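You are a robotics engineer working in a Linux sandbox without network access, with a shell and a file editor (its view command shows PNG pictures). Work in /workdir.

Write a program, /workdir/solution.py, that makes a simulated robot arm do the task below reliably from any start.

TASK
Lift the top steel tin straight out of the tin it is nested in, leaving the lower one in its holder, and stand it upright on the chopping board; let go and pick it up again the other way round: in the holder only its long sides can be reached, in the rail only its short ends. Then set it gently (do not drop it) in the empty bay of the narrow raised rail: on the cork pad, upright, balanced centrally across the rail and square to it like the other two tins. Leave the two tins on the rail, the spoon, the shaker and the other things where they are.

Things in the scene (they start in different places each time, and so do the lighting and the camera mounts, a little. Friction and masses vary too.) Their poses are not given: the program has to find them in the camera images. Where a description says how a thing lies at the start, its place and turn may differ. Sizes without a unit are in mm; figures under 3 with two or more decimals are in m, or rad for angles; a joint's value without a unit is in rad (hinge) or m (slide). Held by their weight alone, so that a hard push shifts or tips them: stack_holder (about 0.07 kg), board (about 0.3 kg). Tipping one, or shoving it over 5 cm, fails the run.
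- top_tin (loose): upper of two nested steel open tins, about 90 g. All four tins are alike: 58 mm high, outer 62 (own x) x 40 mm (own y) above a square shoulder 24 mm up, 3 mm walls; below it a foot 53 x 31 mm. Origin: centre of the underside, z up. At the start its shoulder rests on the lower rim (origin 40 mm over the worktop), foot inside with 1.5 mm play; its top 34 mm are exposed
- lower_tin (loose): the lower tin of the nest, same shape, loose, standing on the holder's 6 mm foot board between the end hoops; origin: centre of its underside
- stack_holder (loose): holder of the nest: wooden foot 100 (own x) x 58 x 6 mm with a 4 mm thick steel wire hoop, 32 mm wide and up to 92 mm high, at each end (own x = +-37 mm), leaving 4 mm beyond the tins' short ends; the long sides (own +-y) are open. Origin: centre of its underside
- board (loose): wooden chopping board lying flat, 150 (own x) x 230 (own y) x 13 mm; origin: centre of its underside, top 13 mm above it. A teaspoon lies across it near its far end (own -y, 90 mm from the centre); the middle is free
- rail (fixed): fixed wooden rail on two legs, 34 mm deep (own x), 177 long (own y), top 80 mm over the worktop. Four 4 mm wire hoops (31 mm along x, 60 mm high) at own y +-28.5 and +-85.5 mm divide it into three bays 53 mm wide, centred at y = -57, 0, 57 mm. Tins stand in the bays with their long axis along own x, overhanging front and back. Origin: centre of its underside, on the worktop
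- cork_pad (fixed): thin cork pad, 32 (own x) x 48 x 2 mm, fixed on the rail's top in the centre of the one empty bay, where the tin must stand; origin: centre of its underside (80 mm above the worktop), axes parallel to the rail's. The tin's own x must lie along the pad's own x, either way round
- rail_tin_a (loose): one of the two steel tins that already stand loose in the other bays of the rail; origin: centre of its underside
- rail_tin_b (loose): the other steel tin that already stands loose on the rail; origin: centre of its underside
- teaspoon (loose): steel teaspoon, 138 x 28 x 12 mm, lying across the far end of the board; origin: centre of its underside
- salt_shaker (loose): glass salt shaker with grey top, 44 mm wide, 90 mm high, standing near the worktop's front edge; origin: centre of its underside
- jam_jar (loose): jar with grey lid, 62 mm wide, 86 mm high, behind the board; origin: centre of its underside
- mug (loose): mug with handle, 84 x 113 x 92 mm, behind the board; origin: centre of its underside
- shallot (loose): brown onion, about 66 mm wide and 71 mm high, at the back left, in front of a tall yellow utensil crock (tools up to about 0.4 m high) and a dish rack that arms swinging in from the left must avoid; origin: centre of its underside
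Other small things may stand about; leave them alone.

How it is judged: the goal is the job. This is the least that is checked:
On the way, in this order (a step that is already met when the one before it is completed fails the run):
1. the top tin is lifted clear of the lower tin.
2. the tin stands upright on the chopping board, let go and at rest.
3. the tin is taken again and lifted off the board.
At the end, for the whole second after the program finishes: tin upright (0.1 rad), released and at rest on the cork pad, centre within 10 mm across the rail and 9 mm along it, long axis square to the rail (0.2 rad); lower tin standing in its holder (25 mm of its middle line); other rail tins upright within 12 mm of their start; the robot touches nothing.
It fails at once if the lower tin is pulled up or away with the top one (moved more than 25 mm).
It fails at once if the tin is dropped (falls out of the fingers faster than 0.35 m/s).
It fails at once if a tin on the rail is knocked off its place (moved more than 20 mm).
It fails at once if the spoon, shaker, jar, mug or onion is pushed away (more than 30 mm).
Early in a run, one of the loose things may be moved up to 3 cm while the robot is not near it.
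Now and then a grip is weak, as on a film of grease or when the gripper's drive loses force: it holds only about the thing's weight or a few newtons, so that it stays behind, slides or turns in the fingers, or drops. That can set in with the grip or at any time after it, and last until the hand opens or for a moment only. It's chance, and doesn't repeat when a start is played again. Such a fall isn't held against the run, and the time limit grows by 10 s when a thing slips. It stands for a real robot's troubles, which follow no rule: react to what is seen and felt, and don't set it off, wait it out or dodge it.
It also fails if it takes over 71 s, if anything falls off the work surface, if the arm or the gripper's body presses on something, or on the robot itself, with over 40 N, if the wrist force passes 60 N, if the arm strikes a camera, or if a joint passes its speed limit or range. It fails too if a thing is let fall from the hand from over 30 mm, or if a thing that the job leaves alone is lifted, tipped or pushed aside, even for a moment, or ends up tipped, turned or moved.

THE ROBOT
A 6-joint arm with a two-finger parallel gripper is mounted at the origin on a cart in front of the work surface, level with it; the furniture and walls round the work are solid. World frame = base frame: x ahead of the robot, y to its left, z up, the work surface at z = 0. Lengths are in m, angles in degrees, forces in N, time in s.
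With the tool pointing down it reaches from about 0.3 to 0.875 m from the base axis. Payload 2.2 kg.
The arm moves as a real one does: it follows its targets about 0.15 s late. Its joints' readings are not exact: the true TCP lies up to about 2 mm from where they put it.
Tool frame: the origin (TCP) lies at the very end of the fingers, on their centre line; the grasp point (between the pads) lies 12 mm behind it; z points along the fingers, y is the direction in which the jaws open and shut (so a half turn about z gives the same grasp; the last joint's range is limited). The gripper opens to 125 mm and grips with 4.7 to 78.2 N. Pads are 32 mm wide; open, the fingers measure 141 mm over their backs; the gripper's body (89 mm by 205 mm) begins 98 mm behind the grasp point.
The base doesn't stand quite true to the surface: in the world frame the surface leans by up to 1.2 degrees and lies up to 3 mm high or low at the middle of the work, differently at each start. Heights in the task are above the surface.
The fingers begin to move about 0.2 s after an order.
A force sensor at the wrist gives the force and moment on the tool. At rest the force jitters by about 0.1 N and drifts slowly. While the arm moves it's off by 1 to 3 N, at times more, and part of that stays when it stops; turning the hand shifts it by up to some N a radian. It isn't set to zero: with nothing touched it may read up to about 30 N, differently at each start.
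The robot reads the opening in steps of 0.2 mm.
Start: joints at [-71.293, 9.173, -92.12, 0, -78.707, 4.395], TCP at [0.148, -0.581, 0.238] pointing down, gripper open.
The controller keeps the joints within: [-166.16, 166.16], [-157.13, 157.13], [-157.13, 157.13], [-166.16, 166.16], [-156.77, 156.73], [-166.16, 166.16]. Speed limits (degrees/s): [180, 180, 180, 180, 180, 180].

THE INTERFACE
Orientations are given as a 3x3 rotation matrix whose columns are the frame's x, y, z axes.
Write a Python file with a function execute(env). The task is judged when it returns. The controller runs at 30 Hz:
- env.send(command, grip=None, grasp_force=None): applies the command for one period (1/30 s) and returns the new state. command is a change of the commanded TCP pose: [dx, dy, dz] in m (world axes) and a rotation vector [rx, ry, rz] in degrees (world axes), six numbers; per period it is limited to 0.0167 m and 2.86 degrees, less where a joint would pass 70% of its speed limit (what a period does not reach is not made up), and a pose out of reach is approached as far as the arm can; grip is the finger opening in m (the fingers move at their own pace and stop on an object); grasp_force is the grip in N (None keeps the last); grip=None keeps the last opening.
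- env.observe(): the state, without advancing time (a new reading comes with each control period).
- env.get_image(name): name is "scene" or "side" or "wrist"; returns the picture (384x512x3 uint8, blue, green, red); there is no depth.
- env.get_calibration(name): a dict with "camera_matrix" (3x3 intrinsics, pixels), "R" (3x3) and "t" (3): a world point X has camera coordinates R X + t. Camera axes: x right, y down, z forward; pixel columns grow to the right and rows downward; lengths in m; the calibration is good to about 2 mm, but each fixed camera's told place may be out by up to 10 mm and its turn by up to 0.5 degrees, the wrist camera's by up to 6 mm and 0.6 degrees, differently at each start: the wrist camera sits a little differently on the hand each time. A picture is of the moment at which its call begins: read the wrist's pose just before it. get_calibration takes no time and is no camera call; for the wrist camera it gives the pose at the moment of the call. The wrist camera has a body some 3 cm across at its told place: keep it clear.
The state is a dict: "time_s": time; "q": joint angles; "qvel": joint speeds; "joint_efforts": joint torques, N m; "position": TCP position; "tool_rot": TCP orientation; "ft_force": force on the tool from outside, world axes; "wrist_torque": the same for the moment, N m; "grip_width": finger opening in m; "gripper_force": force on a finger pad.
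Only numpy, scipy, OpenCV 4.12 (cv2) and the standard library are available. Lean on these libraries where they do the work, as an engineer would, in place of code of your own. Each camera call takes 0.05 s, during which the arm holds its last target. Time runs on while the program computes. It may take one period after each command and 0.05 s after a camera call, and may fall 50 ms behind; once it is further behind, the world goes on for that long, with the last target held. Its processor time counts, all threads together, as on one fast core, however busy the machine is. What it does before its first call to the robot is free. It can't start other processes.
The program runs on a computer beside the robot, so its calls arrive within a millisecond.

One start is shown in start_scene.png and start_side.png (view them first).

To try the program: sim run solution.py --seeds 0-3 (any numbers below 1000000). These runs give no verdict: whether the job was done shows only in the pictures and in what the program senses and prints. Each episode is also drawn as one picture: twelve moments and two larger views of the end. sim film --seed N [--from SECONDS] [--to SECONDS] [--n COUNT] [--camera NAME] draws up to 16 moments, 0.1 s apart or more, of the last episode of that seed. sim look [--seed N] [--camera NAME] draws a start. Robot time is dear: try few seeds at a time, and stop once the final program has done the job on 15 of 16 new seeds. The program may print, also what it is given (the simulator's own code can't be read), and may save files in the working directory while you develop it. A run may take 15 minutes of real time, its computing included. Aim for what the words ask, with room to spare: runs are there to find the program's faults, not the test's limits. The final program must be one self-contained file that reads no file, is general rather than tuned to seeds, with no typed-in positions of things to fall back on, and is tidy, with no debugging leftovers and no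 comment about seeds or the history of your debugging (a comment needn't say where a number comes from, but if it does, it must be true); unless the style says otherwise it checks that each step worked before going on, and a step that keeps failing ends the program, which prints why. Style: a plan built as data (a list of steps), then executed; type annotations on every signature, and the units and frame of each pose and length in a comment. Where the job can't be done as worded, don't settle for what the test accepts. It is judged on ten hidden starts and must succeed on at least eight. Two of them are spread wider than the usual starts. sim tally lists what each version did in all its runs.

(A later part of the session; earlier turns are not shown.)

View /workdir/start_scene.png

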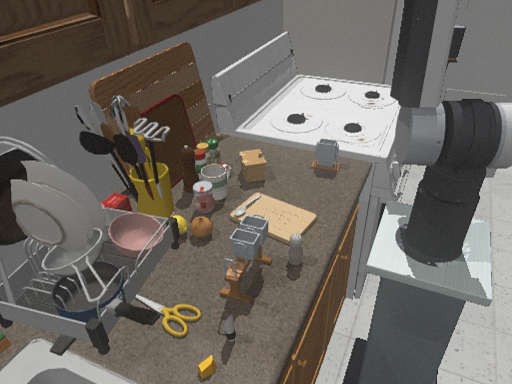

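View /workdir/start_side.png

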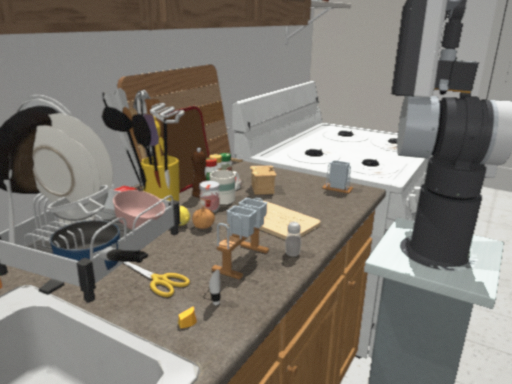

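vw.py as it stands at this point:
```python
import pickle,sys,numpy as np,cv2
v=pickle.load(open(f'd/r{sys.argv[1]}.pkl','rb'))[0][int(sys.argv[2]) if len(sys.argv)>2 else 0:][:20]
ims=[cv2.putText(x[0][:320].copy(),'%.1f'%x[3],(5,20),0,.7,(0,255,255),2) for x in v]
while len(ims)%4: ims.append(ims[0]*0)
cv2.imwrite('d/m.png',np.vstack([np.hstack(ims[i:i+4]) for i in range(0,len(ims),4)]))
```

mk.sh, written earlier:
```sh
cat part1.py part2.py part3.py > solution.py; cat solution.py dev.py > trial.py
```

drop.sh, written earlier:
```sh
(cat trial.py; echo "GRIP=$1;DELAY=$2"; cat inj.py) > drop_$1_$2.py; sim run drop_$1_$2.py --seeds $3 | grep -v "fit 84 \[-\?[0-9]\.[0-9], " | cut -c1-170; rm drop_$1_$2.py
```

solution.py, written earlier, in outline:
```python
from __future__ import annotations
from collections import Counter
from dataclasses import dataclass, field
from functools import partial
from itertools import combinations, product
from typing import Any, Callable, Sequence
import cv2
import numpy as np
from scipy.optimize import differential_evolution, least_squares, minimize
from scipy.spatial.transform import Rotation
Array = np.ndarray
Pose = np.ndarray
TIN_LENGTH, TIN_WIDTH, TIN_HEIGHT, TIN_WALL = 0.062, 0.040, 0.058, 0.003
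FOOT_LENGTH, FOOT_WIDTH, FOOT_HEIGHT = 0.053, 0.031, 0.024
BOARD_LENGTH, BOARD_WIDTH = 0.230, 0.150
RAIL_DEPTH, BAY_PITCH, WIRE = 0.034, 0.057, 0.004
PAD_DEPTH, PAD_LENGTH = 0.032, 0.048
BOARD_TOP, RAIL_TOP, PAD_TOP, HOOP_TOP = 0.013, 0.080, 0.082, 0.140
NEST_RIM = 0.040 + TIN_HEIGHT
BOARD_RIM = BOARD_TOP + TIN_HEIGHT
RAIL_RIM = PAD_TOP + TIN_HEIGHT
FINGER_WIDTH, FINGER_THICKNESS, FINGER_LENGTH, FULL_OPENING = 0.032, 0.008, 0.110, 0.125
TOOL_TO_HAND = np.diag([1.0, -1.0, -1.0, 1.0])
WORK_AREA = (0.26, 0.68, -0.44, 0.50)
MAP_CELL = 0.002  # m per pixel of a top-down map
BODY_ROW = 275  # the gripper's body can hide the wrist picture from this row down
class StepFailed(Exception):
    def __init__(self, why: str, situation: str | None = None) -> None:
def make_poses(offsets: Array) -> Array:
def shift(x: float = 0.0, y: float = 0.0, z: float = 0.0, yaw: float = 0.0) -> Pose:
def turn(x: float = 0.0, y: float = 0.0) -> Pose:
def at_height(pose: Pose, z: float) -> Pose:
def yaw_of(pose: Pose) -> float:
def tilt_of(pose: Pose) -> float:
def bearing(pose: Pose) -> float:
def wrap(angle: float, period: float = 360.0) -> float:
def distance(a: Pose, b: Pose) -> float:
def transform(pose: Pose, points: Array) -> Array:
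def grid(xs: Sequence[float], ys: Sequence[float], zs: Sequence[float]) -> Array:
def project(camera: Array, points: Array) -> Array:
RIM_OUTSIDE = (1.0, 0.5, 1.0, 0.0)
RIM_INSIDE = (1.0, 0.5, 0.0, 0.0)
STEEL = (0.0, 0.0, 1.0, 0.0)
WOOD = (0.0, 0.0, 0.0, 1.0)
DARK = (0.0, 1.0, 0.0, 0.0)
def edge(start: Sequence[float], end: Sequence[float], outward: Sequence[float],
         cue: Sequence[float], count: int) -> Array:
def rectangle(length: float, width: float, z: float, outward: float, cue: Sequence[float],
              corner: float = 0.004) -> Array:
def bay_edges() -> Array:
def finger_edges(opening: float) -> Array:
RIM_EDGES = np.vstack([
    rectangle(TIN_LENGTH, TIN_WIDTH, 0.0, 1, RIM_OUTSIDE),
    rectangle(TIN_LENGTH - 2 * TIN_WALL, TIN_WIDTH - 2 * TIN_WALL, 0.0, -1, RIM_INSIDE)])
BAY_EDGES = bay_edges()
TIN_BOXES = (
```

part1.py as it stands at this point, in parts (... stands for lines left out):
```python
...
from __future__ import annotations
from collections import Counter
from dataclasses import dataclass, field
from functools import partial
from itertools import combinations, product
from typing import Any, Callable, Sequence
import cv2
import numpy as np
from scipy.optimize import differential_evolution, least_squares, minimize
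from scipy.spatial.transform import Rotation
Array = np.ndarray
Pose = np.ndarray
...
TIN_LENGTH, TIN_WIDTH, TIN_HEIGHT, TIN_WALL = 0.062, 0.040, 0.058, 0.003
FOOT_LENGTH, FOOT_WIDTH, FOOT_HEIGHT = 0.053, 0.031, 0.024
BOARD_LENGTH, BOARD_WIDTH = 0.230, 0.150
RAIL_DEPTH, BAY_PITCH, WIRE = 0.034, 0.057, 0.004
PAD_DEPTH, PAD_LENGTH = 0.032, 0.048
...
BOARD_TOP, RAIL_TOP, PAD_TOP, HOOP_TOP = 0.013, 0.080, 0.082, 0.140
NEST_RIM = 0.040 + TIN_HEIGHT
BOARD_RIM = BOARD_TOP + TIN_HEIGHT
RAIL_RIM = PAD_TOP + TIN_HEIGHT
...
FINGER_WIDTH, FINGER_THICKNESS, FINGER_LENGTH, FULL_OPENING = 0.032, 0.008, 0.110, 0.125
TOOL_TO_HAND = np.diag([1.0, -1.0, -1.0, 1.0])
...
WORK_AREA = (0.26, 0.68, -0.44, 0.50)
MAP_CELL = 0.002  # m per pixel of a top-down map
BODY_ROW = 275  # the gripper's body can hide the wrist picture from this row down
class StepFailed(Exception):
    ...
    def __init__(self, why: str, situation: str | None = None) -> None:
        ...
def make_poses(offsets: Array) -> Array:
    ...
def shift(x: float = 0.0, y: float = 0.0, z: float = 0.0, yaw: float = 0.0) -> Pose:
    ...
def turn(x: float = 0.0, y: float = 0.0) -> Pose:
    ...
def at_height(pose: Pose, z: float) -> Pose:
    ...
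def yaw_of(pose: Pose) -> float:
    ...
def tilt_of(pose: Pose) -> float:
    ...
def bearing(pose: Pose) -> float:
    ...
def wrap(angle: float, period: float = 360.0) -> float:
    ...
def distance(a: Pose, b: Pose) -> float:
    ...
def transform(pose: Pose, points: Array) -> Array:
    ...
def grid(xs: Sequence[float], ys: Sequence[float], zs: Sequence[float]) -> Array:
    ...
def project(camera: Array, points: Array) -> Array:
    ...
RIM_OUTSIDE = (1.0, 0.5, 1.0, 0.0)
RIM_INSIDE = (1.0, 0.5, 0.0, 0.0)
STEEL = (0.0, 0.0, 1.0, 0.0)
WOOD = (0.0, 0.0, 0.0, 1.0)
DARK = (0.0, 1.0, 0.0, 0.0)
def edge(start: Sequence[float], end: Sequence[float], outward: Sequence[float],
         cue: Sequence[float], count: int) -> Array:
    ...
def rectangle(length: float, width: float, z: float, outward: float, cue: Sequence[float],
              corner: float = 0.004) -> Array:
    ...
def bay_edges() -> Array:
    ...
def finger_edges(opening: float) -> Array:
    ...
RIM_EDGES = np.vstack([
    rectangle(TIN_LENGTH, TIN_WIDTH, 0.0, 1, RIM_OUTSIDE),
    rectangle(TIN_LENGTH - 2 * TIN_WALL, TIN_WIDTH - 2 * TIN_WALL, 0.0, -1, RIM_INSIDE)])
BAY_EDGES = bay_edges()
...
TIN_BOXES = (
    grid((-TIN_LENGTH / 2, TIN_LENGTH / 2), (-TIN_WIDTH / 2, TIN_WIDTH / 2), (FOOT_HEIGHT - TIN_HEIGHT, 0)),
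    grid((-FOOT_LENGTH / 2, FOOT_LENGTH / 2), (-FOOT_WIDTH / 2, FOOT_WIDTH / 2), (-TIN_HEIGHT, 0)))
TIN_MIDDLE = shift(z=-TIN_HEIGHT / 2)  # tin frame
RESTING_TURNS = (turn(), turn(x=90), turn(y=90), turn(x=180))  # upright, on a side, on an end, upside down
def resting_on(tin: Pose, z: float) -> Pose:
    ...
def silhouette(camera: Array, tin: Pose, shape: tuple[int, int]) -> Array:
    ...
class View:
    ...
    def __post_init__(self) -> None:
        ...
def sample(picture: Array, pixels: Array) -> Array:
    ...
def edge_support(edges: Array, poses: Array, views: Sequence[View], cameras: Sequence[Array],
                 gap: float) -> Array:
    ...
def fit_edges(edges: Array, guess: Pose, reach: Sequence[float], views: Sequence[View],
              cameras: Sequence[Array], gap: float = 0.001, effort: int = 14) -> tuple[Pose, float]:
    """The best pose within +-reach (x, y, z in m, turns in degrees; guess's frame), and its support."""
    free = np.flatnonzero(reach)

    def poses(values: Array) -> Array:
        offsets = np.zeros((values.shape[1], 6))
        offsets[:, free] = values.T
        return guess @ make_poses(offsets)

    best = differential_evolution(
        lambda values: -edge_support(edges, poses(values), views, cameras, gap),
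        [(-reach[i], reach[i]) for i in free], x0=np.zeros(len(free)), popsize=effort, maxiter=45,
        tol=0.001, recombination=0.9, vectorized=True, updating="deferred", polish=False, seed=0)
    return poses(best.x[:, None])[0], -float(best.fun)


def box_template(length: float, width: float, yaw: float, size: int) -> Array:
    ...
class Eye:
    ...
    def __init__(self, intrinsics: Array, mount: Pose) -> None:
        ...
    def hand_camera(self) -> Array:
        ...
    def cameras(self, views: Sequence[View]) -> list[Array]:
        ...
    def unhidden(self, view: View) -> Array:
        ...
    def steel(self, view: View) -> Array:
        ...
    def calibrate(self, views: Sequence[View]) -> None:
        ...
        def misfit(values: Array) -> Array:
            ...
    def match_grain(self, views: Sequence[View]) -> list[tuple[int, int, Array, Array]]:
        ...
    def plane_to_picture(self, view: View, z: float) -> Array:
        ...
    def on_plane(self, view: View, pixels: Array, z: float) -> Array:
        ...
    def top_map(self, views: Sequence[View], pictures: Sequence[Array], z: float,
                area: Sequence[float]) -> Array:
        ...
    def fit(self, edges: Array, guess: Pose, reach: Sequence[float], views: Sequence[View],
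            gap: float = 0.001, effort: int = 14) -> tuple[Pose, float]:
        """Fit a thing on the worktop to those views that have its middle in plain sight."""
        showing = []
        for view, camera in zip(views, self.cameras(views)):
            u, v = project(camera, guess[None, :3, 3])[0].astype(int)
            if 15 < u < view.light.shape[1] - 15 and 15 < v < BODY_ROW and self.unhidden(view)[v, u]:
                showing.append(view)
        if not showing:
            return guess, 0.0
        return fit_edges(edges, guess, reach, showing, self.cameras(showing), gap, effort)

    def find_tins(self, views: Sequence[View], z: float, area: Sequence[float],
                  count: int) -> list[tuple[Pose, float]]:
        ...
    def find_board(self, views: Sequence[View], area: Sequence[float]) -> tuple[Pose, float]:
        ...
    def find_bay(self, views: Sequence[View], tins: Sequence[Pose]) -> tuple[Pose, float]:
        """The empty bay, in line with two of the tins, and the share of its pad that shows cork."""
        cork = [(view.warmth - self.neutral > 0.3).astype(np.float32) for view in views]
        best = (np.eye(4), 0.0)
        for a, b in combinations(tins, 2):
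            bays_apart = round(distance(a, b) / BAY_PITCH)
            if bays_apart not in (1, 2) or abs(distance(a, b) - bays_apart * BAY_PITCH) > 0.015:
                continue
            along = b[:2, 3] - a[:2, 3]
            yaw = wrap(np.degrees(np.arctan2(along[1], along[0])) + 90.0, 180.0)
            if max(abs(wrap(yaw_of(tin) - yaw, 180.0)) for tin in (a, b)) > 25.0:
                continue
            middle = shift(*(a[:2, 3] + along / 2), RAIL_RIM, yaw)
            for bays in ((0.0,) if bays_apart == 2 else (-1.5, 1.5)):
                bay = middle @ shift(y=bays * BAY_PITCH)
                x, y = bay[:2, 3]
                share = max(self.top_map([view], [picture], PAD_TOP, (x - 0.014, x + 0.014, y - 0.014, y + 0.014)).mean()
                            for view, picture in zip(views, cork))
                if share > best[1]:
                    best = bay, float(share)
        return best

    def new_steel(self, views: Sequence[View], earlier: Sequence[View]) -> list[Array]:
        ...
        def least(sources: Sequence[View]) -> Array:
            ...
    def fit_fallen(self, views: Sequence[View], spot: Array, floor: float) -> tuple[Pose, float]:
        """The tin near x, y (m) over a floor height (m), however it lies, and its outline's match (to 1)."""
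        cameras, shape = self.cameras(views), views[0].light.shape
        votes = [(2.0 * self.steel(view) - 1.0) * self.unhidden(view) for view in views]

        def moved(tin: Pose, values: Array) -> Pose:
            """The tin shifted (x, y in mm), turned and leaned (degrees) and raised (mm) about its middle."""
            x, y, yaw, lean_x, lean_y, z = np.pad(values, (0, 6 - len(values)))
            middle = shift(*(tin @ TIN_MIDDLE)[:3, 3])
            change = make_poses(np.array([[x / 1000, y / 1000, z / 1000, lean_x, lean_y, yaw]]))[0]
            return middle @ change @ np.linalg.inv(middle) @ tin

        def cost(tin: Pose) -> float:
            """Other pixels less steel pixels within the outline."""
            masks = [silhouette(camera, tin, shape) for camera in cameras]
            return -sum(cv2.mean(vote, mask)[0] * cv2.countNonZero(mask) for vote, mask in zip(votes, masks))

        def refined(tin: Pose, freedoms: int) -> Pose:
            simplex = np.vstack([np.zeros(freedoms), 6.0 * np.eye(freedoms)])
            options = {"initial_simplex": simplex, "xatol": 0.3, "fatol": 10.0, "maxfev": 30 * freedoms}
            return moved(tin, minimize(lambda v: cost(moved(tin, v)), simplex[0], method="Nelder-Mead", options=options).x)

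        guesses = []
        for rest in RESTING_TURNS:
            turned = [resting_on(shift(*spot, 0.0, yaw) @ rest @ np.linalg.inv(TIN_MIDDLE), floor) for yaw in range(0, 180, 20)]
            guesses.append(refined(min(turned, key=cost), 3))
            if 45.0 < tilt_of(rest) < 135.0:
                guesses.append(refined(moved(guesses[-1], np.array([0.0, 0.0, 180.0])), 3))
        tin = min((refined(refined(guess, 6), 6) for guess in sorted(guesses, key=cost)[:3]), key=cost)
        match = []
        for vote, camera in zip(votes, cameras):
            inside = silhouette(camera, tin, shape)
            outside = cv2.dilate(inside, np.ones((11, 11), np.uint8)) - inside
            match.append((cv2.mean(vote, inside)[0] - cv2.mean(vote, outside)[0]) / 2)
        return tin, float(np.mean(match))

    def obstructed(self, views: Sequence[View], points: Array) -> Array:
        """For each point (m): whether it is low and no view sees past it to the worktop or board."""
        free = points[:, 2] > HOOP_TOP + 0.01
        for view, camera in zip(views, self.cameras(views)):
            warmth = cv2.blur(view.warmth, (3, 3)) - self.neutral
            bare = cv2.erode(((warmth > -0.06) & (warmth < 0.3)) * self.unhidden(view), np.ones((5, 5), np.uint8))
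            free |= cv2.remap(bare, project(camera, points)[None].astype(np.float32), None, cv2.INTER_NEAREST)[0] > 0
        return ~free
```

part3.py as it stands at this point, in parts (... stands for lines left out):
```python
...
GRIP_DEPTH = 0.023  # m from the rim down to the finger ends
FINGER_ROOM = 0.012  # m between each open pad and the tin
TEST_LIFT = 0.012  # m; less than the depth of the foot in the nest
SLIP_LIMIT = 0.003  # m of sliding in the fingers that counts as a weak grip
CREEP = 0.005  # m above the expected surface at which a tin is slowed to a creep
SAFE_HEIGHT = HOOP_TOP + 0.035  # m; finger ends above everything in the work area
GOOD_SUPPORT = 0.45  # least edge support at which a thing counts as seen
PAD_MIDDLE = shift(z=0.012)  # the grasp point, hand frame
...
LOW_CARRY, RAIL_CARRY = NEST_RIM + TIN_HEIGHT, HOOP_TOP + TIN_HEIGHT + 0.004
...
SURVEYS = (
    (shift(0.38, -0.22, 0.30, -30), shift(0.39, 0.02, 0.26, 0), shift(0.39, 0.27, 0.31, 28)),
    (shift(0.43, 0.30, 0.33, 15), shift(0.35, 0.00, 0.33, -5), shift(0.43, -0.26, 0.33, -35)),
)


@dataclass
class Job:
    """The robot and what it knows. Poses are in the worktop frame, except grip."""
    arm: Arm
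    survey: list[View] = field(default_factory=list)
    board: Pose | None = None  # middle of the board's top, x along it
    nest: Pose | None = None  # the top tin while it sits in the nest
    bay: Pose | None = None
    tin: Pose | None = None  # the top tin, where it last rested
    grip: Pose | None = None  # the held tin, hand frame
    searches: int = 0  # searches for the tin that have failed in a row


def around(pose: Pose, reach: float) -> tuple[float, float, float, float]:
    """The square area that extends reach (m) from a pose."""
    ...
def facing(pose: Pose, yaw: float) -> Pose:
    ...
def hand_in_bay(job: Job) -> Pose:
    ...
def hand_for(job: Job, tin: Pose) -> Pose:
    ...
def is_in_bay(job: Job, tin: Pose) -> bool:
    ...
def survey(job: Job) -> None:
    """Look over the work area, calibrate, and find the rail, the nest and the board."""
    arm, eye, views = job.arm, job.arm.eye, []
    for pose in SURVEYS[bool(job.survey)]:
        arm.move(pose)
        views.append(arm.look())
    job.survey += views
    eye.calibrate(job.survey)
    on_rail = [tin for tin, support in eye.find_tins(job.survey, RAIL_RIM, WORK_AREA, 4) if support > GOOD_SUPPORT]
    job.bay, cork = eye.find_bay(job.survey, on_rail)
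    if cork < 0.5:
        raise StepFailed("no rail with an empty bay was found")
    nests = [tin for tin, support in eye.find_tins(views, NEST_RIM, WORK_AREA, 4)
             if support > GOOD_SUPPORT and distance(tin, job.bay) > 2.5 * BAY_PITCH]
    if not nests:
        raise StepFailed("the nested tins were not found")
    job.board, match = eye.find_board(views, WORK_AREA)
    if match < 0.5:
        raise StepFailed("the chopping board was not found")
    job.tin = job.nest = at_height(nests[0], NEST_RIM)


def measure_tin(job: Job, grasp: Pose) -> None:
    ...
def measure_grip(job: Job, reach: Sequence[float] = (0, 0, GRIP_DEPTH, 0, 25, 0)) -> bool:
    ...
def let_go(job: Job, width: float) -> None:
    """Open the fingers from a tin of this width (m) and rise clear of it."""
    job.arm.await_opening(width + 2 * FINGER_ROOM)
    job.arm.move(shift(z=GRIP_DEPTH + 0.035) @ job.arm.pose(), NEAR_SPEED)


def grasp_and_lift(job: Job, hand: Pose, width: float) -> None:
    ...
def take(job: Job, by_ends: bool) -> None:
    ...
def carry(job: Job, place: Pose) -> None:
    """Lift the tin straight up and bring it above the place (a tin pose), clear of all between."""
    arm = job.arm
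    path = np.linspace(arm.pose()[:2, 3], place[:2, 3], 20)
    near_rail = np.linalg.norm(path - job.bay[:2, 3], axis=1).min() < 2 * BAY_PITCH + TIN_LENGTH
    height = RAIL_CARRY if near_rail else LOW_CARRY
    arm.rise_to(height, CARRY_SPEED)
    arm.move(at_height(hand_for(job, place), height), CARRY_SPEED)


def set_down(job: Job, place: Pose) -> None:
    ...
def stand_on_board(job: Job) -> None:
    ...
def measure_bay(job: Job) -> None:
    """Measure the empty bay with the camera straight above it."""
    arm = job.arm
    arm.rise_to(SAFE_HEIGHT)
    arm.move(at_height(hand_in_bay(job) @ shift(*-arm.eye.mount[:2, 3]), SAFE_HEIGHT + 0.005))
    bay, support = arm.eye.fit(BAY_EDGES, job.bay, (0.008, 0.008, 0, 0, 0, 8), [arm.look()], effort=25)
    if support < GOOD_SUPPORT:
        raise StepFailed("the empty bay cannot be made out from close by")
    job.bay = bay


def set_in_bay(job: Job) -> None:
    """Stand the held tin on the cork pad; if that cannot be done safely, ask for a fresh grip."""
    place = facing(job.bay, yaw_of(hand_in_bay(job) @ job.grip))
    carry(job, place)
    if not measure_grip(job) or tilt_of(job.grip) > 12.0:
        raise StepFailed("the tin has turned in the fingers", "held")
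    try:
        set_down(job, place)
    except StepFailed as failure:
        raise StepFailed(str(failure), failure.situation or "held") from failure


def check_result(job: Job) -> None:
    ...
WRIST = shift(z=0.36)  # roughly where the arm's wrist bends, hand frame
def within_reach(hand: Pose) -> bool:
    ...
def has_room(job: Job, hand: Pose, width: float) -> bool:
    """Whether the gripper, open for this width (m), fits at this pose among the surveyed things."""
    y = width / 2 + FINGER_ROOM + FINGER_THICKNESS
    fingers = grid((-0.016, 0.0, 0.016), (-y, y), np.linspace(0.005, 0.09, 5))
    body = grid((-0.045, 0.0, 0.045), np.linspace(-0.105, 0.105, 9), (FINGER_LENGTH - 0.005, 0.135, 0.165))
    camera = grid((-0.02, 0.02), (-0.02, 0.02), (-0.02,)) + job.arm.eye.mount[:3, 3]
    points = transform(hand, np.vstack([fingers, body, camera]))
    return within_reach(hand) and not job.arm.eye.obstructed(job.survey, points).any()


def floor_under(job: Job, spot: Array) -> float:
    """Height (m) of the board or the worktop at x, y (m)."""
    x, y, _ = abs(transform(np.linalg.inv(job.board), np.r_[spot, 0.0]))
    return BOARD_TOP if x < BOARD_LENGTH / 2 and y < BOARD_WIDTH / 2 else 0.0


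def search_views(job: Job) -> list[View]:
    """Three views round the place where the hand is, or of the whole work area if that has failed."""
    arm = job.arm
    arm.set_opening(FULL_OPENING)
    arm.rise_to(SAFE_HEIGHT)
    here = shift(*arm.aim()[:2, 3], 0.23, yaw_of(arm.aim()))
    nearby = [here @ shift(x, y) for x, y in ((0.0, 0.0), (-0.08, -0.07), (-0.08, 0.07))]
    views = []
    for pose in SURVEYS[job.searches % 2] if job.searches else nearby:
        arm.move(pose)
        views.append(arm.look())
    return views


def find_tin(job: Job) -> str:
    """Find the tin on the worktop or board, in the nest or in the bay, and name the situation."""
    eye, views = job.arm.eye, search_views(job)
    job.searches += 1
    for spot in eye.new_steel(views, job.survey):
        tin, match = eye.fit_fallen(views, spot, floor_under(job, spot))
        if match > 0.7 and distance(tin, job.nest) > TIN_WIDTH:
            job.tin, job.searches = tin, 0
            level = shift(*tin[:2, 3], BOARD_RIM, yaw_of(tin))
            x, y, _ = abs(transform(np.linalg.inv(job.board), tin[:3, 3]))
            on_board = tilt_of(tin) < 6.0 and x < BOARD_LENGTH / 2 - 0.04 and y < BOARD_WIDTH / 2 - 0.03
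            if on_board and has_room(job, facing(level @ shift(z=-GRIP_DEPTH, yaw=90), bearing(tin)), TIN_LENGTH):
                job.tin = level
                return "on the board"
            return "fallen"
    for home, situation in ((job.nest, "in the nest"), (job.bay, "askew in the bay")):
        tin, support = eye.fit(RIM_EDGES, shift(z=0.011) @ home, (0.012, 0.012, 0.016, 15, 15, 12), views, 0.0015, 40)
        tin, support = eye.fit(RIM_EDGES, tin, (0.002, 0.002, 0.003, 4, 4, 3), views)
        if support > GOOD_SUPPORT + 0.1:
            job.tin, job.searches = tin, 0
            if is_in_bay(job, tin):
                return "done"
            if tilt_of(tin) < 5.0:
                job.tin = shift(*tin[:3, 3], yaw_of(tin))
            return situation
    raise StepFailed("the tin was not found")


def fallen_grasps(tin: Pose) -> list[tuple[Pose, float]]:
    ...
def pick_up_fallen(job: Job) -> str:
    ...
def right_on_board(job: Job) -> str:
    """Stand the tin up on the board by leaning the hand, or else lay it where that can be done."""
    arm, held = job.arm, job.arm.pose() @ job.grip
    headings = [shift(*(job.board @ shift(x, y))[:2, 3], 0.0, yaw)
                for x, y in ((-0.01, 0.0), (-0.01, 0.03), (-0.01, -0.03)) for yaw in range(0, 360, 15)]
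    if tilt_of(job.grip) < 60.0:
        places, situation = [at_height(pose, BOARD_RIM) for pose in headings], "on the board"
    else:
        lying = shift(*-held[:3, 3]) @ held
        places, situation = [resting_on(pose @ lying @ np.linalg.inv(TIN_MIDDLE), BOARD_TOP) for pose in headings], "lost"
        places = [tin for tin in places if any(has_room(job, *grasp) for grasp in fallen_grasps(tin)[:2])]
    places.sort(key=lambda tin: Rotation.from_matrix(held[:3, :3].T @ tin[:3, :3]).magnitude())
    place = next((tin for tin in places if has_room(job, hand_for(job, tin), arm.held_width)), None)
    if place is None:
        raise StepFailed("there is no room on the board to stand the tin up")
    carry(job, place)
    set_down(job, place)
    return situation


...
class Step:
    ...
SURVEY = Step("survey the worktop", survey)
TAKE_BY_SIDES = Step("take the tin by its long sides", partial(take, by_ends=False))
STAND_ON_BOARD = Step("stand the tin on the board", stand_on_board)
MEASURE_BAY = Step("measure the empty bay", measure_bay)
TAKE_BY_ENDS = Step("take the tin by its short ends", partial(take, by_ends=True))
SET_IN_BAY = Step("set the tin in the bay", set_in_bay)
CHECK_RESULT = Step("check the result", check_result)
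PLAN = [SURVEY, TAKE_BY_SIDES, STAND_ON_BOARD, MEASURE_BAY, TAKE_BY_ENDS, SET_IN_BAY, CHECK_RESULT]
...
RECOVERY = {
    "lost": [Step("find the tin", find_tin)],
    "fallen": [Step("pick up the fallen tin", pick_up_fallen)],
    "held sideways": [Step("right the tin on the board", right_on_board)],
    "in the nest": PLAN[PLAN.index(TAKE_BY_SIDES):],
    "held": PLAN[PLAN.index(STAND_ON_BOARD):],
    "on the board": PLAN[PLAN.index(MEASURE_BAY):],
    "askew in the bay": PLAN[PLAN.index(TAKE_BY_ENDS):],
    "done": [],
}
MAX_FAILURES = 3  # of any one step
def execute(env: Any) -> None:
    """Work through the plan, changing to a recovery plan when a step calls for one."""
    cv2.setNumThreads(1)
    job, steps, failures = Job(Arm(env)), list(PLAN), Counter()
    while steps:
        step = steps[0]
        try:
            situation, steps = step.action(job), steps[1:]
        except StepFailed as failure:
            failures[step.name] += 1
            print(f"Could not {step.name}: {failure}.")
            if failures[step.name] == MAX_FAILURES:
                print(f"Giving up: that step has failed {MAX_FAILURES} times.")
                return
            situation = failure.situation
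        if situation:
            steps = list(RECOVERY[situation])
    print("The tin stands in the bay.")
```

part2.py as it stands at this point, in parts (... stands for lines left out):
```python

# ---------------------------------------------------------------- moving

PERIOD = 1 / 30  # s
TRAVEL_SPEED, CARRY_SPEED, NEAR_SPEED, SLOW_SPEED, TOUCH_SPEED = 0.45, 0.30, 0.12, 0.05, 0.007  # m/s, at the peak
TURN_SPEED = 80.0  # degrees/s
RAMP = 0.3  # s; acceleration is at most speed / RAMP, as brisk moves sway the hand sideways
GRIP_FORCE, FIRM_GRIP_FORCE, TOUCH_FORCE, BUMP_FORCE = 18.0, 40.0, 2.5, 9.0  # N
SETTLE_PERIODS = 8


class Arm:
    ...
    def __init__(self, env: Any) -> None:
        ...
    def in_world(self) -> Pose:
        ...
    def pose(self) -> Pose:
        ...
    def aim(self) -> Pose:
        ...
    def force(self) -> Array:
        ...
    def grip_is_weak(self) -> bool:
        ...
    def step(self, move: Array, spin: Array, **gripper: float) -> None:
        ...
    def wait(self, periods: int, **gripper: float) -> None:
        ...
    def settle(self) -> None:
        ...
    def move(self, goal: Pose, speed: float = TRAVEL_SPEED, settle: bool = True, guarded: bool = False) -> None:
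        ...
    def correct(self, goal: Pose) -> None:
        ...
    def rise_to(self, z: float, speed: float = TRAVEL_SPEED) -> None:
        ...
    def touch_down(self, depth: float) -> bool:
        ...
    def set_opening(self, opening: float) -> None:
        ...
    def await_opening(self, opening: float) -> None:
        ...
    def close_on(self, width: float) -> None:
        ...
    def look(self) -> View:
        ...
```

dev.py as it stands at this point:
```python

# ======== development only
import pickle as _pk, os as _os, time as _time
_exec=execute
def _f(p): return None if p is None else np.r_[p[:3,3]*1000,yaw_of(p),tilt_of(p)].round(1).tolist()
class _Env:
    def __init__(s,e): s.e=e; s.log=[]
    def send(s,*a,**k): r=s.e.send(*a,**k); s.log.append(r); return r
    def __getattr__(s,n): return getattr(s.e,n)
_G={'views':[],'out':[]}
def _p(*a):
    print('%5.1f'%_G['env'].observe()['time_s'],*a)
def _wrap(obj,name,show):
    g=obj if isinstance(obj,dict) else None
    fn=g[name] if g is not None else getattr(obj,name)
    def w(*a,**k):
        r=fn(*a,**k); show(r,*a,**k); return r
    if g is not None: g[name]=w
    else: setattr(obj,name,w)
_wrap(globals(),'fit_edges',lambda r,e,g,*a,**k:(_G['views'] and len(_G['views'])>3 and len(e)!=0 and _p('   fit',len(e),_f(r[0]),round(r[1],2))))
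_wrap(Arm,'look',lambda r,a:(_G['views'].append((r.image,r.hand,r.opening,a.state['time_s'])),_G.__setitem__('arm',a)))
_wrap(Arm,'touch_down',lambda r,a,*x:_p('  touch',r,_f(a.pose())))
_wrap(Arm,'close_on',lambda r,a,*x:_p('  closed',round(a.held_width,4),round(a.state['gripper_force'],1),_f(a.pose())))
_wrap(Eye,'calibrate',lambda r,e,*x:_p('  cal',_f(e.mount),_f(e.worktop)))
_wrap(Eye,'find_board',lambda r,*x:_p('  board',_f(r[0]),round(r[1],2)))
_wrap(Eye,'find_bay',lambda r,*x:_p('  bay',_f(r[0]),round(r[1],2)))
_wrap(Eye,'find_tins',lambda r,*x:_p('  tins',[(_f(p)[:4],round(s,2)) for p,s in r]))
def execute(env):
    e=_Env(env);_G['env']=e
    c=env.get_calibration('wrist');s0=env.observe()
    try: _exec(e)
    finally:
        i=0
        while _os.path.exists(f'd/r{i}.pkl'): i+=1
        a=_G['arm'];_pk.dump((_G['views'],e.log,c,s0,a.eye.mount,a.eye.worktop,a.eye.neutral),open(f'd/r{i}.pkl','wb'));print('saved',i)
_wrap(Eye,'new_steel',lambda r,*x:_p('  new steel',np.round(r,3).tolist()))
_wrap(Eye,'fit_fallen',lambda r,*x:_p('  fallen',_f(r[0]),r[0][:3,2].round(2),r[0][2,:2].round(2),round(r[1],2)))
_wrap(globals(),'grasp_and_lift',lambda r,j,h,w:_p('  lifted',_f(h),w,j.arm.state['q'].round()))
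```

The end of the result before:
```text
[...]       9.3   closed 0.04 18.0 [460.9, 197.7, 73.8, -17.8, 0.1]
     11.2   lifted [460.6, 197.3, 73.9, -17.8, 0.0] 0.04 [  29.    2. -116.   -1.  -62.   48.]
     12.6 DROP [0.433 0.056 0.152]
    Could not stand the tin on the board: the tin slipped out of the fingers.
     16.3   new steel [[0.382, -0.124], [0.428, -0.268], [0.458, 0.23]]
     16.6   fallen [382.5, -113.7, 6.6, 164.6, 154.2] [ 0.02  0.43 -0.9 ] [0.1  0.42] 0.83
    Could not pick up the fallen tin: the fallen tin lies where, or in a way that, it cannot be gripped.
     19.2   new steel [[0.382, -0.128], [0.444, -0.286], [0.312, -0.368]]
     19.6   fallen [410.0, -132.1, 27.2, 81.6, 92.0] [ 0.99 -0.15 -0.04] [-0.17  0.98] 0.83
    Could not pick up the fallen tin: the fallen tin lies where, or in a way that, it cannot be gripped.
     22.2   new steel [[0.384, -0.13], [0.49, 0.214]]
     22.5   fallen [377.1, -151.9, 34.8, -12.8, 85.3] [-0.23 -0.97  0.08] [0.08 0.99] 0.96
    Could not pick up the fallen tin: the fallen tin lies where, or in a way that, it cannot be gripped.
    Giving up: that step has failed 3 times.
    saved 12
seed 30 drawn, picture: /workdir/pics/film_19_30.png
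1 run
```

```bash
cd /workdir; python3 vw.py 12 6; sim film --seed 30 --from 12.5 --to 14 --n 12 --camera wrist
```

View /workdir/d/m.png

```text
picture: /workdir/pics/part_0_30.png
```

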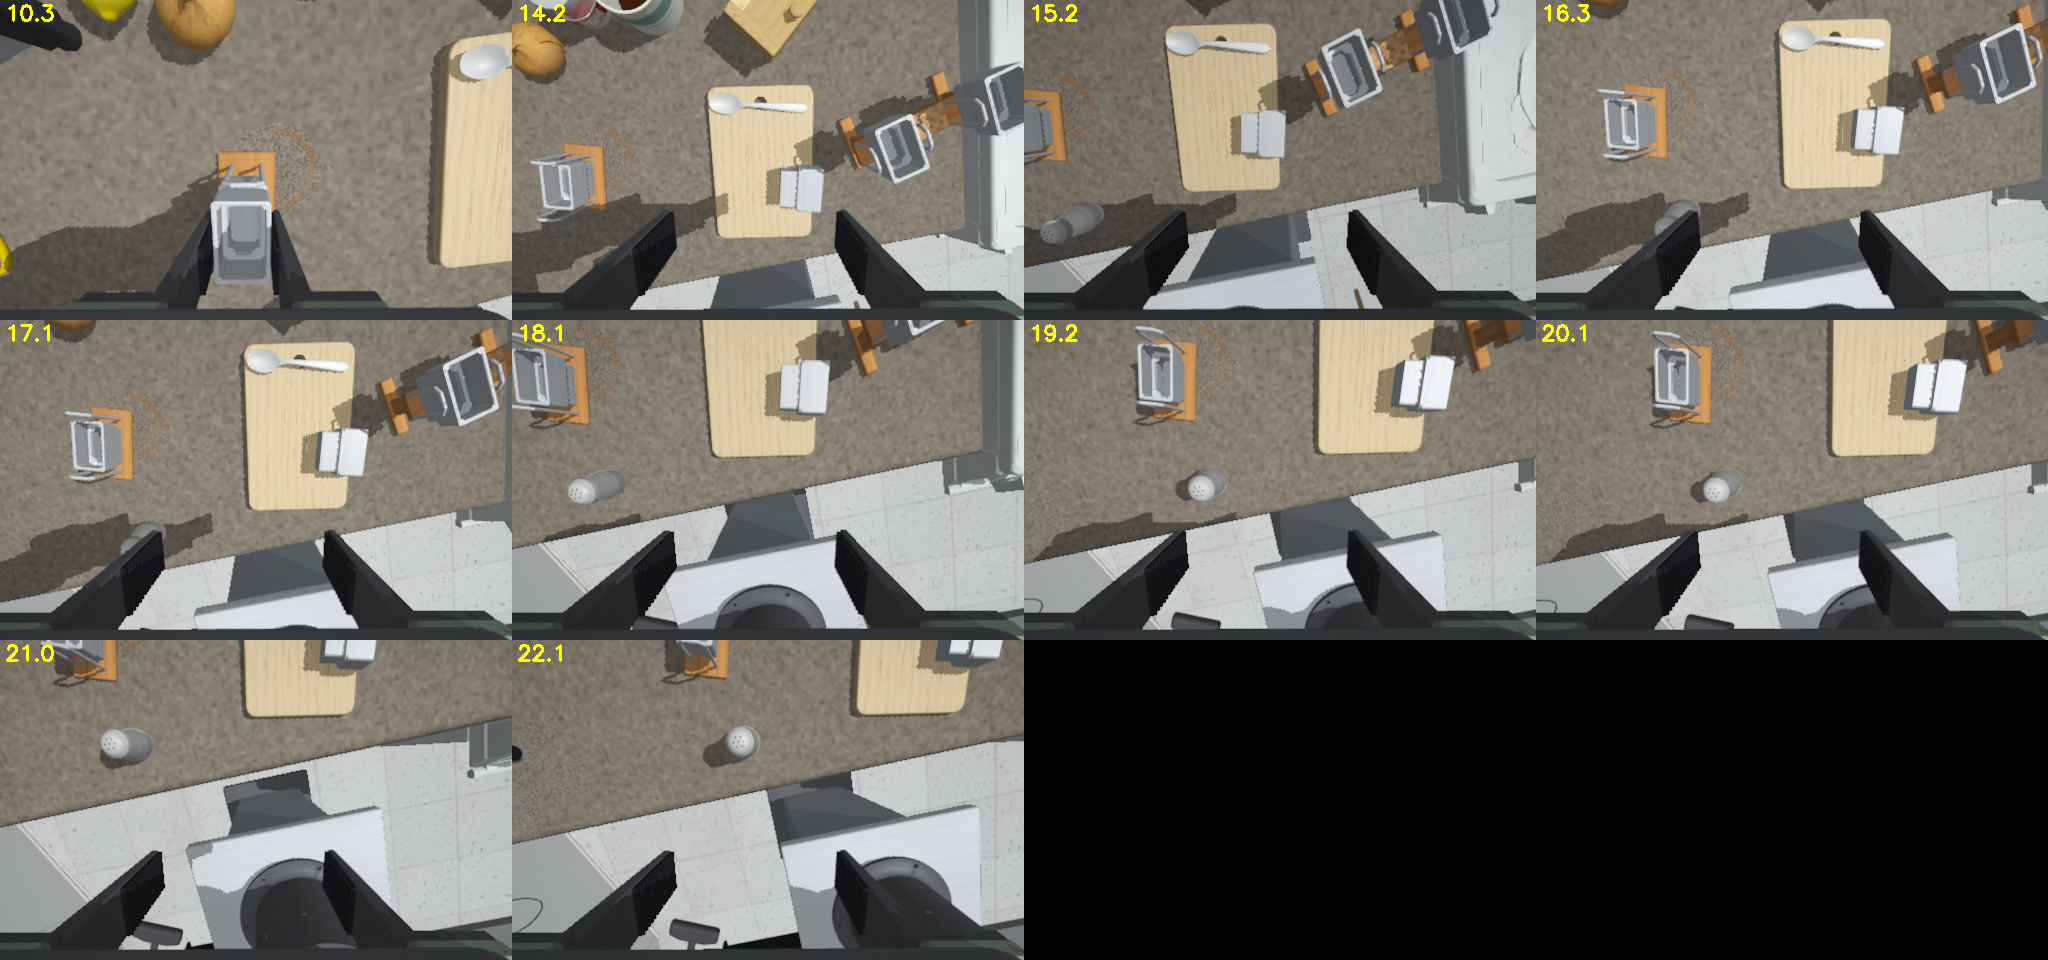

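```bash
cd /workdir; cat > off.py <<'E'
import pickle,time,sys
from solution import *
import solution as S
cv2.setNumThreads(1)
def f(p): return np.r_[p[:3,3]*1000,yaw_of(p),tilt_of(p)].round(1).tolist()
def load(i):
    v,log,c,s0,mount,wt,neu=pickle.load(open(f'd/r{i}.pkl','rb'))
    e=Eye(np.array(c['camera_matrix']),mount);e.worktop=wt;e.neutral=neu
    return e,[View(*x[:3]) for x in v],log
def draw(e,V,tin):
    o=[]
    for v,c in zip(V,e.cameras(V)):
        u,w=project(c,(tin@TIN_MIDDLE)[None,:3,3])[0].astype(int)
        m=silhouette(c,tin,(384,512))
        for im in (v.image.copy(),np.dstack([(e.steel(v)*255).astype(np.uint8)]*3)):
            im[(cv2.dilate(m,np.ones((3,3)))-m)>0]=(0,0,255)
            o.append(cv2.resize(cv2.getRectSubPix(im,(100,100),(float(u),float(w))),None,fx=3,fy=3,interpolation=0))
    return np.hstack(o)
E
cat > t2.py <<'E'
from off import *
e,V,log=load(12);rows=[]
for a in (7,10,13):
    vs=V[a:a+3];sp=e.new_steel(vs,V[:3])[0];t=time.time();tin,m=e.fit_fallen(vs,sp,.013);print(sp,f(tin),tin[:3,2].round(2),m,time.time()-t);rows.append(draw(e,vs,tin))
cv2.imwrite('d/m.png',np.vstack(rows))
class A: eye=e
job=Job(A,V[:3])
for h,w in fallen_grasps(tin):
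    y = w / 2 + FINGER_ROOM + FINGER_THICKNESS
    fingers = grid((-0.016, 0.0, 0.016), (-y, y), np.linspace(0.005, 0.09, 5))
    body = grid((-0.045, 0.0, 0.045), np.linspace(-0.105, 0.105, 9), (FINGER_LENGTH - 0.005, 0.135, 0.165))
    P=transform(h,np.vstack([fingers,body]));b=e.obstructed(V[:3],P);print(f(h),within_reach(h),b.sum(),(P[b][:5]*1e3).round().tolist())
E
python3 t2.py
```

View /workdir/d/m.png

```text
[ 0.382 -0.124] [382.5, -113.7, 6.6, 164.6, 154.2] [ 0.02  0.43 -0.9 ] 0.8297688777654345 0.6110570430755615
[ 0.382 -0.128] [410.0, -132.1, 27.2, 81.6, 92.0] [ 0.99 -0.15 -0.04] 0.8349975834505877 0.5795133113861084
[ 0.384 -0.13 ] [377.1, -151.9, 34.8, -12.8, 85.3] [-0.23 -0.97  0.08] 0.9586326488476485 0.5870020389556885
[382.3, -129.6, 32.9, -103.2, 45.0] True 35 [[420.0, -192.0, 108.0], [421.0, -189.0, 81.0], [417.0, -203.0, 97.0], [422.0, -185.0, 55.0], [418.0, -200.0, 70.0]]
[382.3, -129.6, 32.9, 76.8, 45.0] True 35 [[422.0, -185.0, 55.0], [418.0, -200.0, 70.0], [415.0, -214.0, 85.0], [421.0, -189.0, 81.0], [417.0, -203.0, 97.0]]
[382.3, -129.6, 32.9, -103.2, 37.0] True 28 [[420.0, -194.0, 105.0], [423.0, -181.0, 61.0], [420.0, -194.0, 78.0], [417.0, -206.0, 95.0], [274.0, -132.0, 144.0]]
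[382.3, -129.6, 32.9, 76.8, 37.0] True 28 [[423.0, -181.0, 61.0], [420.0, -194.0, 78.0], [417.0, -206.0, 95.0], [420.0, -194.0, 105.0], [458.0, -268.0, 114.0]]
[382.3, -129.6, 32.9, -103.2, 0.0] True 7 [[290.0, -62.0, 138.0], [367.0, -80.0, 138.0], [495.0, -110.0, 138.0], [280.0, -106.0, 138.0], [306.0, -112.0, 138.0]]
[382.3, -129.6, 32.9, 76.8, 0.0] True 7 [[295.0, -155.0, 138.0], [270.0, -149.0, 138.0], [306.0, -112.0, 138.0], [280.0, -106.0, 138.0], [495.0, -110.0, 138.0]]
```

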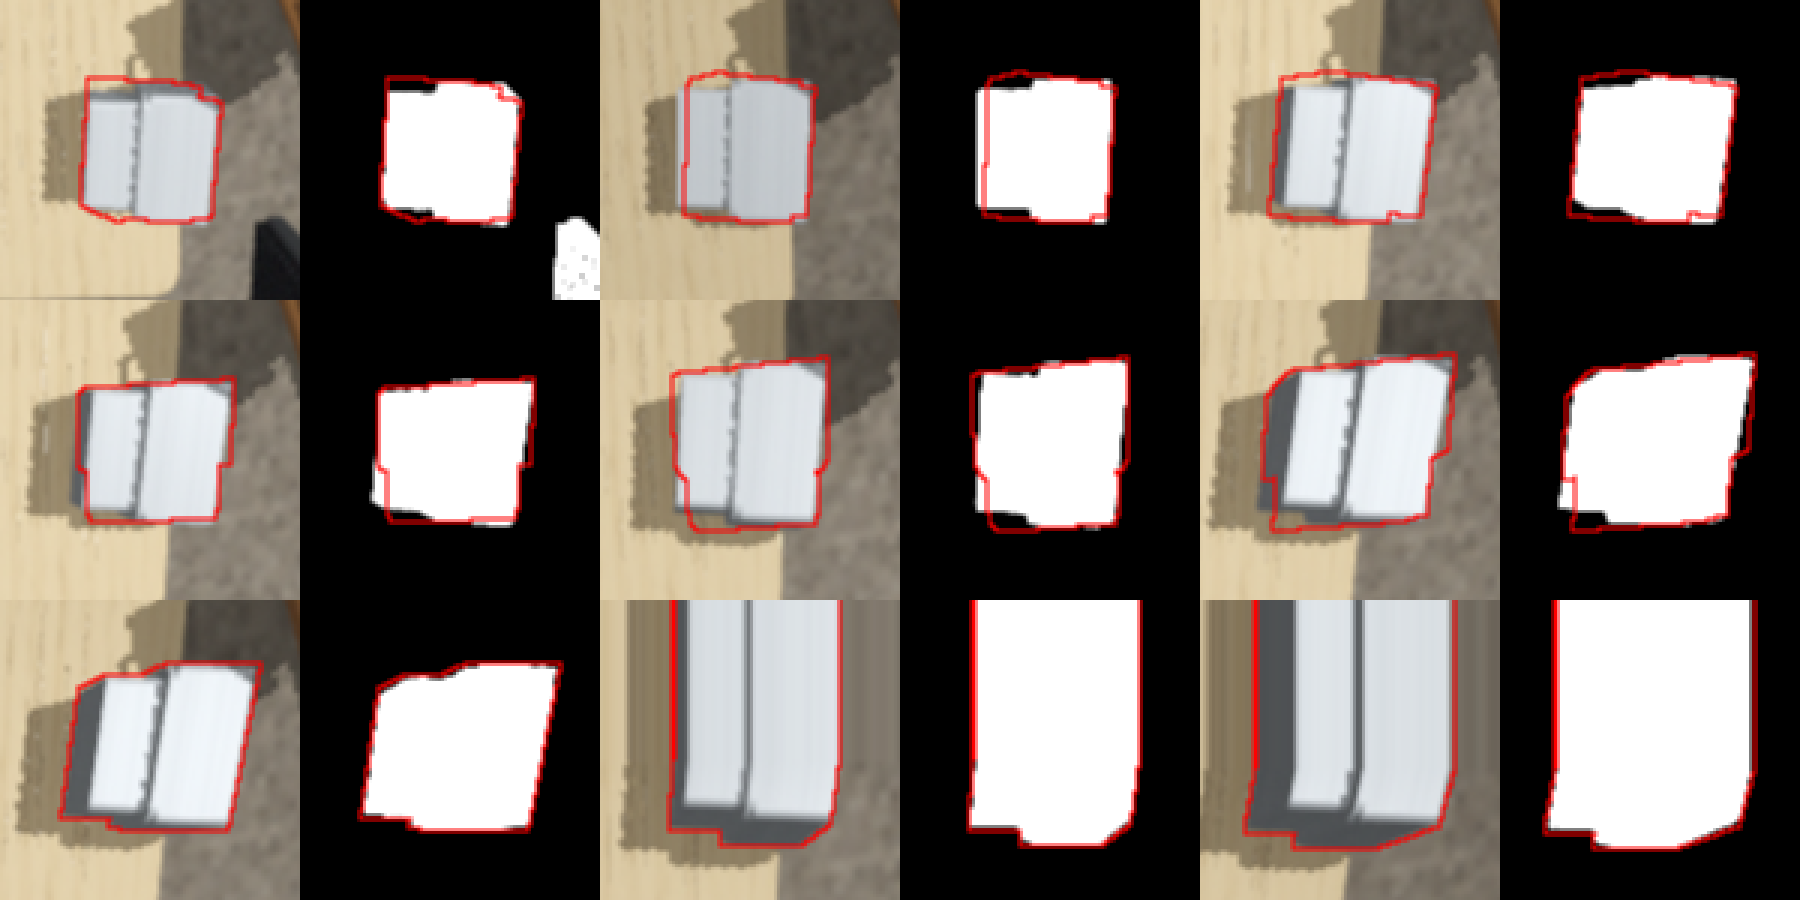

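```bash
cd /workdir; python3 - <<'E'
s=open('part1.py').read()
a=s.index("        guesses = []\n        for rest in");b=s.index("        match = []")
s=s[:a]+'''        guesses = []
        for rest in RESTING_TURNS:
            turned = [resting_on(shift(*spot, 0.0, yaw) @ rest @ np.linalg.inv(TIN_MIDDLE), floor) for yaw in range(0, 90, 15)]
            start = min(turned, key=cost)
            quarters = 4 if 45.0 < tilt_of(rest) < 135.0 else 2  # the outline is nearly square
            guesses += [refined(moved(start, np.array([0.0, 0.0, 90.0 * i])), 3) for i in range(quarters)]
        guesses = sorted((refined(guess, 6) for guess in sorted(guesses, key=cost)[:6]), key=cost)
        tin = min((refined(guess, 6) for guess in guesses[:2]), key=cost)
'''+s[b:]
s=s.replace('''        cameras, shape = self.cameras(views), views[0].light.shape
        votes = [(2.0 * self.steel(view) - 1.0) * self.unhidden(view) for view in views]
''','''        shape, cameras, votes = (160, 160), [], []
        for view, camera in zip(views, self.cameras(views)):
            u, v = project(camera, np.array([[*spot, floor + TIN_WIDTH / 2]]))[0].round() - shape[0] // 2
            crop = np.array([[1.0, 0.0, -u], [0.0, 1.0, -v], [0.0, 0.0, 1.0]])
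            vote = cv2.warpAffine((2.0 * self.steel(view) - 1.0) * self.unhidden(view), crop[:2], shape)
            if vote[shape[0] // 2, shape[1] // 2] > 0.0:
                cameras.append(crop @ camera)
                votes.append(vote)
        if not votes:
            return np.eye(4), 0.0
''')
s=s.replace('''whether it is low and no view sees past it to the worktop or board."""
        free = points[:, 2] > HOOP_TOP + 0.01
''','''whether no view sees past it to the worktop or the board."""
        free = np.zeros(len(points), bool)
''')
s=s.replace('''-> tuple[Pose, float]:
        """The empty bay, in line with two of the tins, and the share of its pad that shows cork."""''','''-> tuple[Pose, Pose, float]:
        """The empty and the middle bay, in line with two of the tins, and how much cork shows (to 1)."""''')
s=s.replace("        best = (np.eye(4), 0.0)\n        for a, b","        best = (np.eye(4), np.eye(4), 0.0)\n        for a, b")
s=s.replace('''                if share > best[1]:
                    best = bay, float(share)''','''                if share > best[2]:
                    best = bay, middle @ shift(y=bays * BAY_PITCH / 3), float(share)''')
open('part1.py','w').write(s)
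s=open('part3.py').read()
s=s.replace("job.bay, cork =","job.bay, job.rail, cork =")
s=s.replace("    bay: Pose | None = None\n","    rail: Pose | None = None  # the rail's middle bay\n    bay: Pose | None = None  # the empty bay\n    bay_measured: bool = False\n")
s=s.replace("distance(tin, job.bay) > 2.5 * BAY_PITCH","distance(tin, job.rail) > 2 * BAY_PITCH")
s=s.replace("path - job.bay[:2, 3], axis=1).min() < 2 * BAY_PITCH + TIN_LENGTH","path - job.rail[:2, 3], axis=1).min() < 1.5 * BAY_PITCH + TIN_LENGTH")
s=s.replace('''straight above it."""
    arm = job.arm
''','''straight above it, unless that has been done."""
    arm = job.arm
    if job.bay_measured:
        return
''').replace("    job.bay = bay\n","    job.bay, job.bay_measured = bay, True\n")
s=s.replace('''    except StepFailed as failure:
        raise StepFailed(str(failure)''','''    except StepFailed as failure:
        job.bay_measured = False
        raise StepFailed(str(failure)''')
s=s.replace('''    job.arm.await_opening(width + 2 * FINGER_ROOM)
''','''    job.grip = None
    job.arm.await_opening(width + 2 * FINGER_ROOM)
''')
s=s.replace('''    return within_reach(hand) and not job.arm.eye.obstructed(job.survey, points).any()
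''','''    x, y, z = transform(np.linalg.inv(job.rail), points).T
    on_rail = (abs(x) < TIN_LENGTH / 2 + 0.01) & (abs(y) < 1.5 * BAY_PITCH + 0.01) & (z < 0.005)
    low = (points[:, 2] < NEST_RIM + 0.005) | (points[:, 0] > WORK_AREA[1])
    obstructed = job.arm.eye.obstructed(job.survey + job.search, points) & low
    return within_reach(hand) and not on_rail.any() and not obstructed.any()
''')
s=s.replace('''    """Whether the gripper, open for this width (m), fits at this pose among the surveyed things."""''','''    """Whether the gripper, open for this width (m), fits at this pose.

    Only the rail and the clutter at the back stand higher than the nest.
    """''')
a=s.index("def search_views");b=s.index("    for spot in eye.new_steel")
s=s[:a]+'''def search_views(job: Job) -> list[View]:
    """Three views round the place where the tin was last, or of the whole work area if that has failed."""
    arm = job.arm
    if job.grip is not None:
        job.tin, job.grip = arm.pose() @ job.grip, None
    arm.set_opening(FULL_OPENING)
    arm.rise_to(SAFE_HEIGHT)
    last = shift(*job.tin[:2, 3], 0.23, yaw_of(arm.aim()))
    nearby = [last @ shift(x, y) for x, y in ((-0.02, 0.0), (-0.10, -0.08), (-0.10, 0.08))]
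    nearby = [shift(x=np.clip(pose[0, 3], 0.33, 0.55) - pose[0, 3]) @ pose for pose in nearby]
    views = []
    for pose in SURVEYS[job.searches % 2] if job.searches else nearby:
        arm.move(pose)
        views.append(arm.look())
    return views


def find_tin(job: Job) -> str:
    """Find the tin on the worktop or board, in the nest or in the bay, and name the situation."""
    eye, views = job.arm.eye, search_views(job)
    job.search, job.searches = views, job.searches + 1
'''+s[b:]
s=s.replace("    survey: list[View] = field(default_factory=list)\n","    survey: list[View] = field(default_factory=list)\n    search: list[View] = field(default_factory=list)  # of the latest search for the tin\n")
s=s.replace('for pose in headings], "lost"','for pose in headings], "fallen"')
s=s.replace("match > 0.7 and","match > 0.75 and")
s=s.replace("arm.move(at_height(hand_for(job, place), height), CARRY_SPEED)","arm.move(at_height(hand_for(job, place), height), CARRY_SPEED)").replace("arm.rise_to(height, CARRY_SPEED)","arm.rise_to(height, CARRY_SPEED)")
open('part3.py','w').write(s)
s=open('part2.py').read()
s=s.replace("0.45, 0.30, 0.12","0.45, 0.22, 0.12")
open('part2.py','w').write(s)
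s=open('dev.py').read()
s=s.replace("_p('  bay',_f(r[0]),round(r[1],2))","_p('  bay',_f(r[0]),round(r[2],2))")
open('dev.py','w').write(s)
E
sh mk.sh; cat > t2.py <<'E'
from off import *
e,V,log=load(12);rows=[]
for a in (7,10,13):
    vs=V[a:a+3]
    for sp in e.new_steel(vs,V[:3]):
      t=time.time();tin,m=e.fit_fallen(vs,sp,.013);print(sp,f(tin),tin[:3,2].round(2),m,time.time()-t)
E
python3 t2.py;  sh drop.sh 1 1.8 30
```

```text
[ 0.382 -0.124] [375.2, -152.3, 31.6, -14.1, 88.1] [-0.24 -0.97  0.03] 0.9638885039242161 0.5297987461090088
[ 0.428 -0.268] [429.1, -228.9, 137.1, -166.1, 1.2] [0.01 0.02 1.  ] 0.8893284007282265 0.6288666725158691
[0.458 0.23 ] [458.3, 193.3, 68.1, 161.4, 3.9] [-0.03 -0.06  1.  ] 0.7276858434495197 0.5702230930328369
[ 0.382 -0.128] [376.5, -153.6, 31.4, -13.4, 86.2] [-0.23 -0.97  0.07] 0.9684585126029855 0.6023242473602295
[ 0.444 -0.286] [430.9, -271.6, 99.3, 26.3, 36.6] [ 0.05 -0.59  0.8 ] 0.7709905971380278 0.4350440502166748
[ 0.312 -0.368] [332.4, -352.8, 73.3, -24.4, 128.1] [-0.61 -0.5  -0.62] 0.3946876620572585 0.43247485160827637
[ 0.384 -0.13 ] [377.2, -155.9, 24.1, -12.9, 91.1] [-0.22 -0.97 -0.02] 0.9796790517386251 0.3942091464996338
[0.49  0.214] [457.3, 193.2, 73.2, 165.6, 9.3] [ 0.12 -0.11  0.99] 0.8410140275079914 0.42182016372680664
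seed 30: ran (48.22 s, 1.6 s of it while the program computed)
  peaks (forces smoothed over 0.04 s; joint_speed as a share of its limit): {'wrist_N': 5.52, 'joint_speed': 0.45}
  printed:
      4.7   cal [85.2, -9.5, 202.1, -90.0, 164.9] [0.0, 0.0, -10.6, 0.0, 1.0]
      5.0   tins [([429.3, -229.0, 137.6, 13.7], 0.85), ([456.5, -339.5, 137.9, 14.0], 0.84), ([291.9, 456.8, 142.6, -88.5], 0.3), ([354.6, -372.0, 136.0, -6.6], 0.26)]
      5.0   bay [442.9, -284.3, 140.0, 13.8, 0.0] 0.99
      5.3   tins [([460.2, 196.6, 97.8, -17.4], 0.81), ([460.3, -344.4, 97.0, 13.3], 0.64), ([424.3, -224.6, 101.9, 16.6], 0.46), ([263.9, 210.9, 100.4, 7.0], 0.29)]
      5.4   board [420.0, -76.0, 13.0, -12.0, 0.0] 0.86
      6.6    fit 84 [460.6, 197.3, 97.7, -17.5, 0.0] 0.86
      6.6   tins [([460.6, 197.3, 97.7, -17.5], 0.86)]
      7.5    fit 84 [460.5, 197.4, 96.6, -17.8, 0.0] 0.8
      7.5    fit 84 [460.5, 197.4, 96.6, -17.9, 0.0] 0.76
      9.6   closed 0.04 18.0 [460.8, 197.8, 73.5, -17.9, 0.1]
     11.4   lifted [460.5, 197.4, 73.6, -17.9, 0.0] 0.04 [  29.    2. -116.   -1.  -62.   48.]
     13.3 DROP [0.431 0.047 0.152]
    Could not stand the tin on the board: the tin slipped out of the fingers.
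     16.9   new steel [[0.428, -0.274], [0.42, -0.022], [0.302, 0.214]]
     17.3   fallen [404.7, -242.2, 115.2, 107.4, 61.9] [-0.87 -0.13  0.47] [-0.28 -0.84] 0.64
     17.6   fallen [421.7, -20.8, 68.3, -1.2, 3.5] [ 0.05 -0.03  1.  ] [-0.06  0.03] 0.95
     21.7   closed 0.0402 17.9 [420.1, -20.2, 44.7, -1.2, 3.6]
     23.6   lifted [420.4, -20.2, 45.3, -1.2, 3.5] 0.04 [   2.   -4. -125.    1.  -61.    3.]
     25.5   board [422.0, -76.0, 13.0, -12.0, 0.0] 0.59
     29.1   touch True [411.1, -74.4, 45.9, -12.0, 0.1]
     32.8    fit 80 [443.9, -283.6, 140.0, 14.1, 0.0] 0.85
     34.0    fit 84 [414.7, -75.2, 70.7, -10.4, 0.0] 0.8
     34.0   tins [([414.7, -75.2, 70.7, -10.4], 0.8)]
     34.9    fit 84 [414.7, -74.9, 69.8, 169.1, 0.0] 0.79
     34.9    fit 84 [414.7, -74.7, 69.8, 169.0, 0.0] 0.81
     37.0   closed 0.0619 18.0 [414.4, -74.6, 46.0, -101.1, 0.1]
     38.9   lifted [414.7, -74.7, 46.8, -101.0, 0.0] 0.062 [  -3.   -8. -129.   -1.  -59.   98.]
     45.3   touch True [443.7, -284.6, 117.0, -75.8, 0.1]
     46.9    fit 84 [443.8, -285.0, 140.0, -165.9, 0.0] 0.83
    The tin stands in the bay.
    saved 13
seed 30 drawn, picture: /workdir/pics/film_20_30.png
1 run
```

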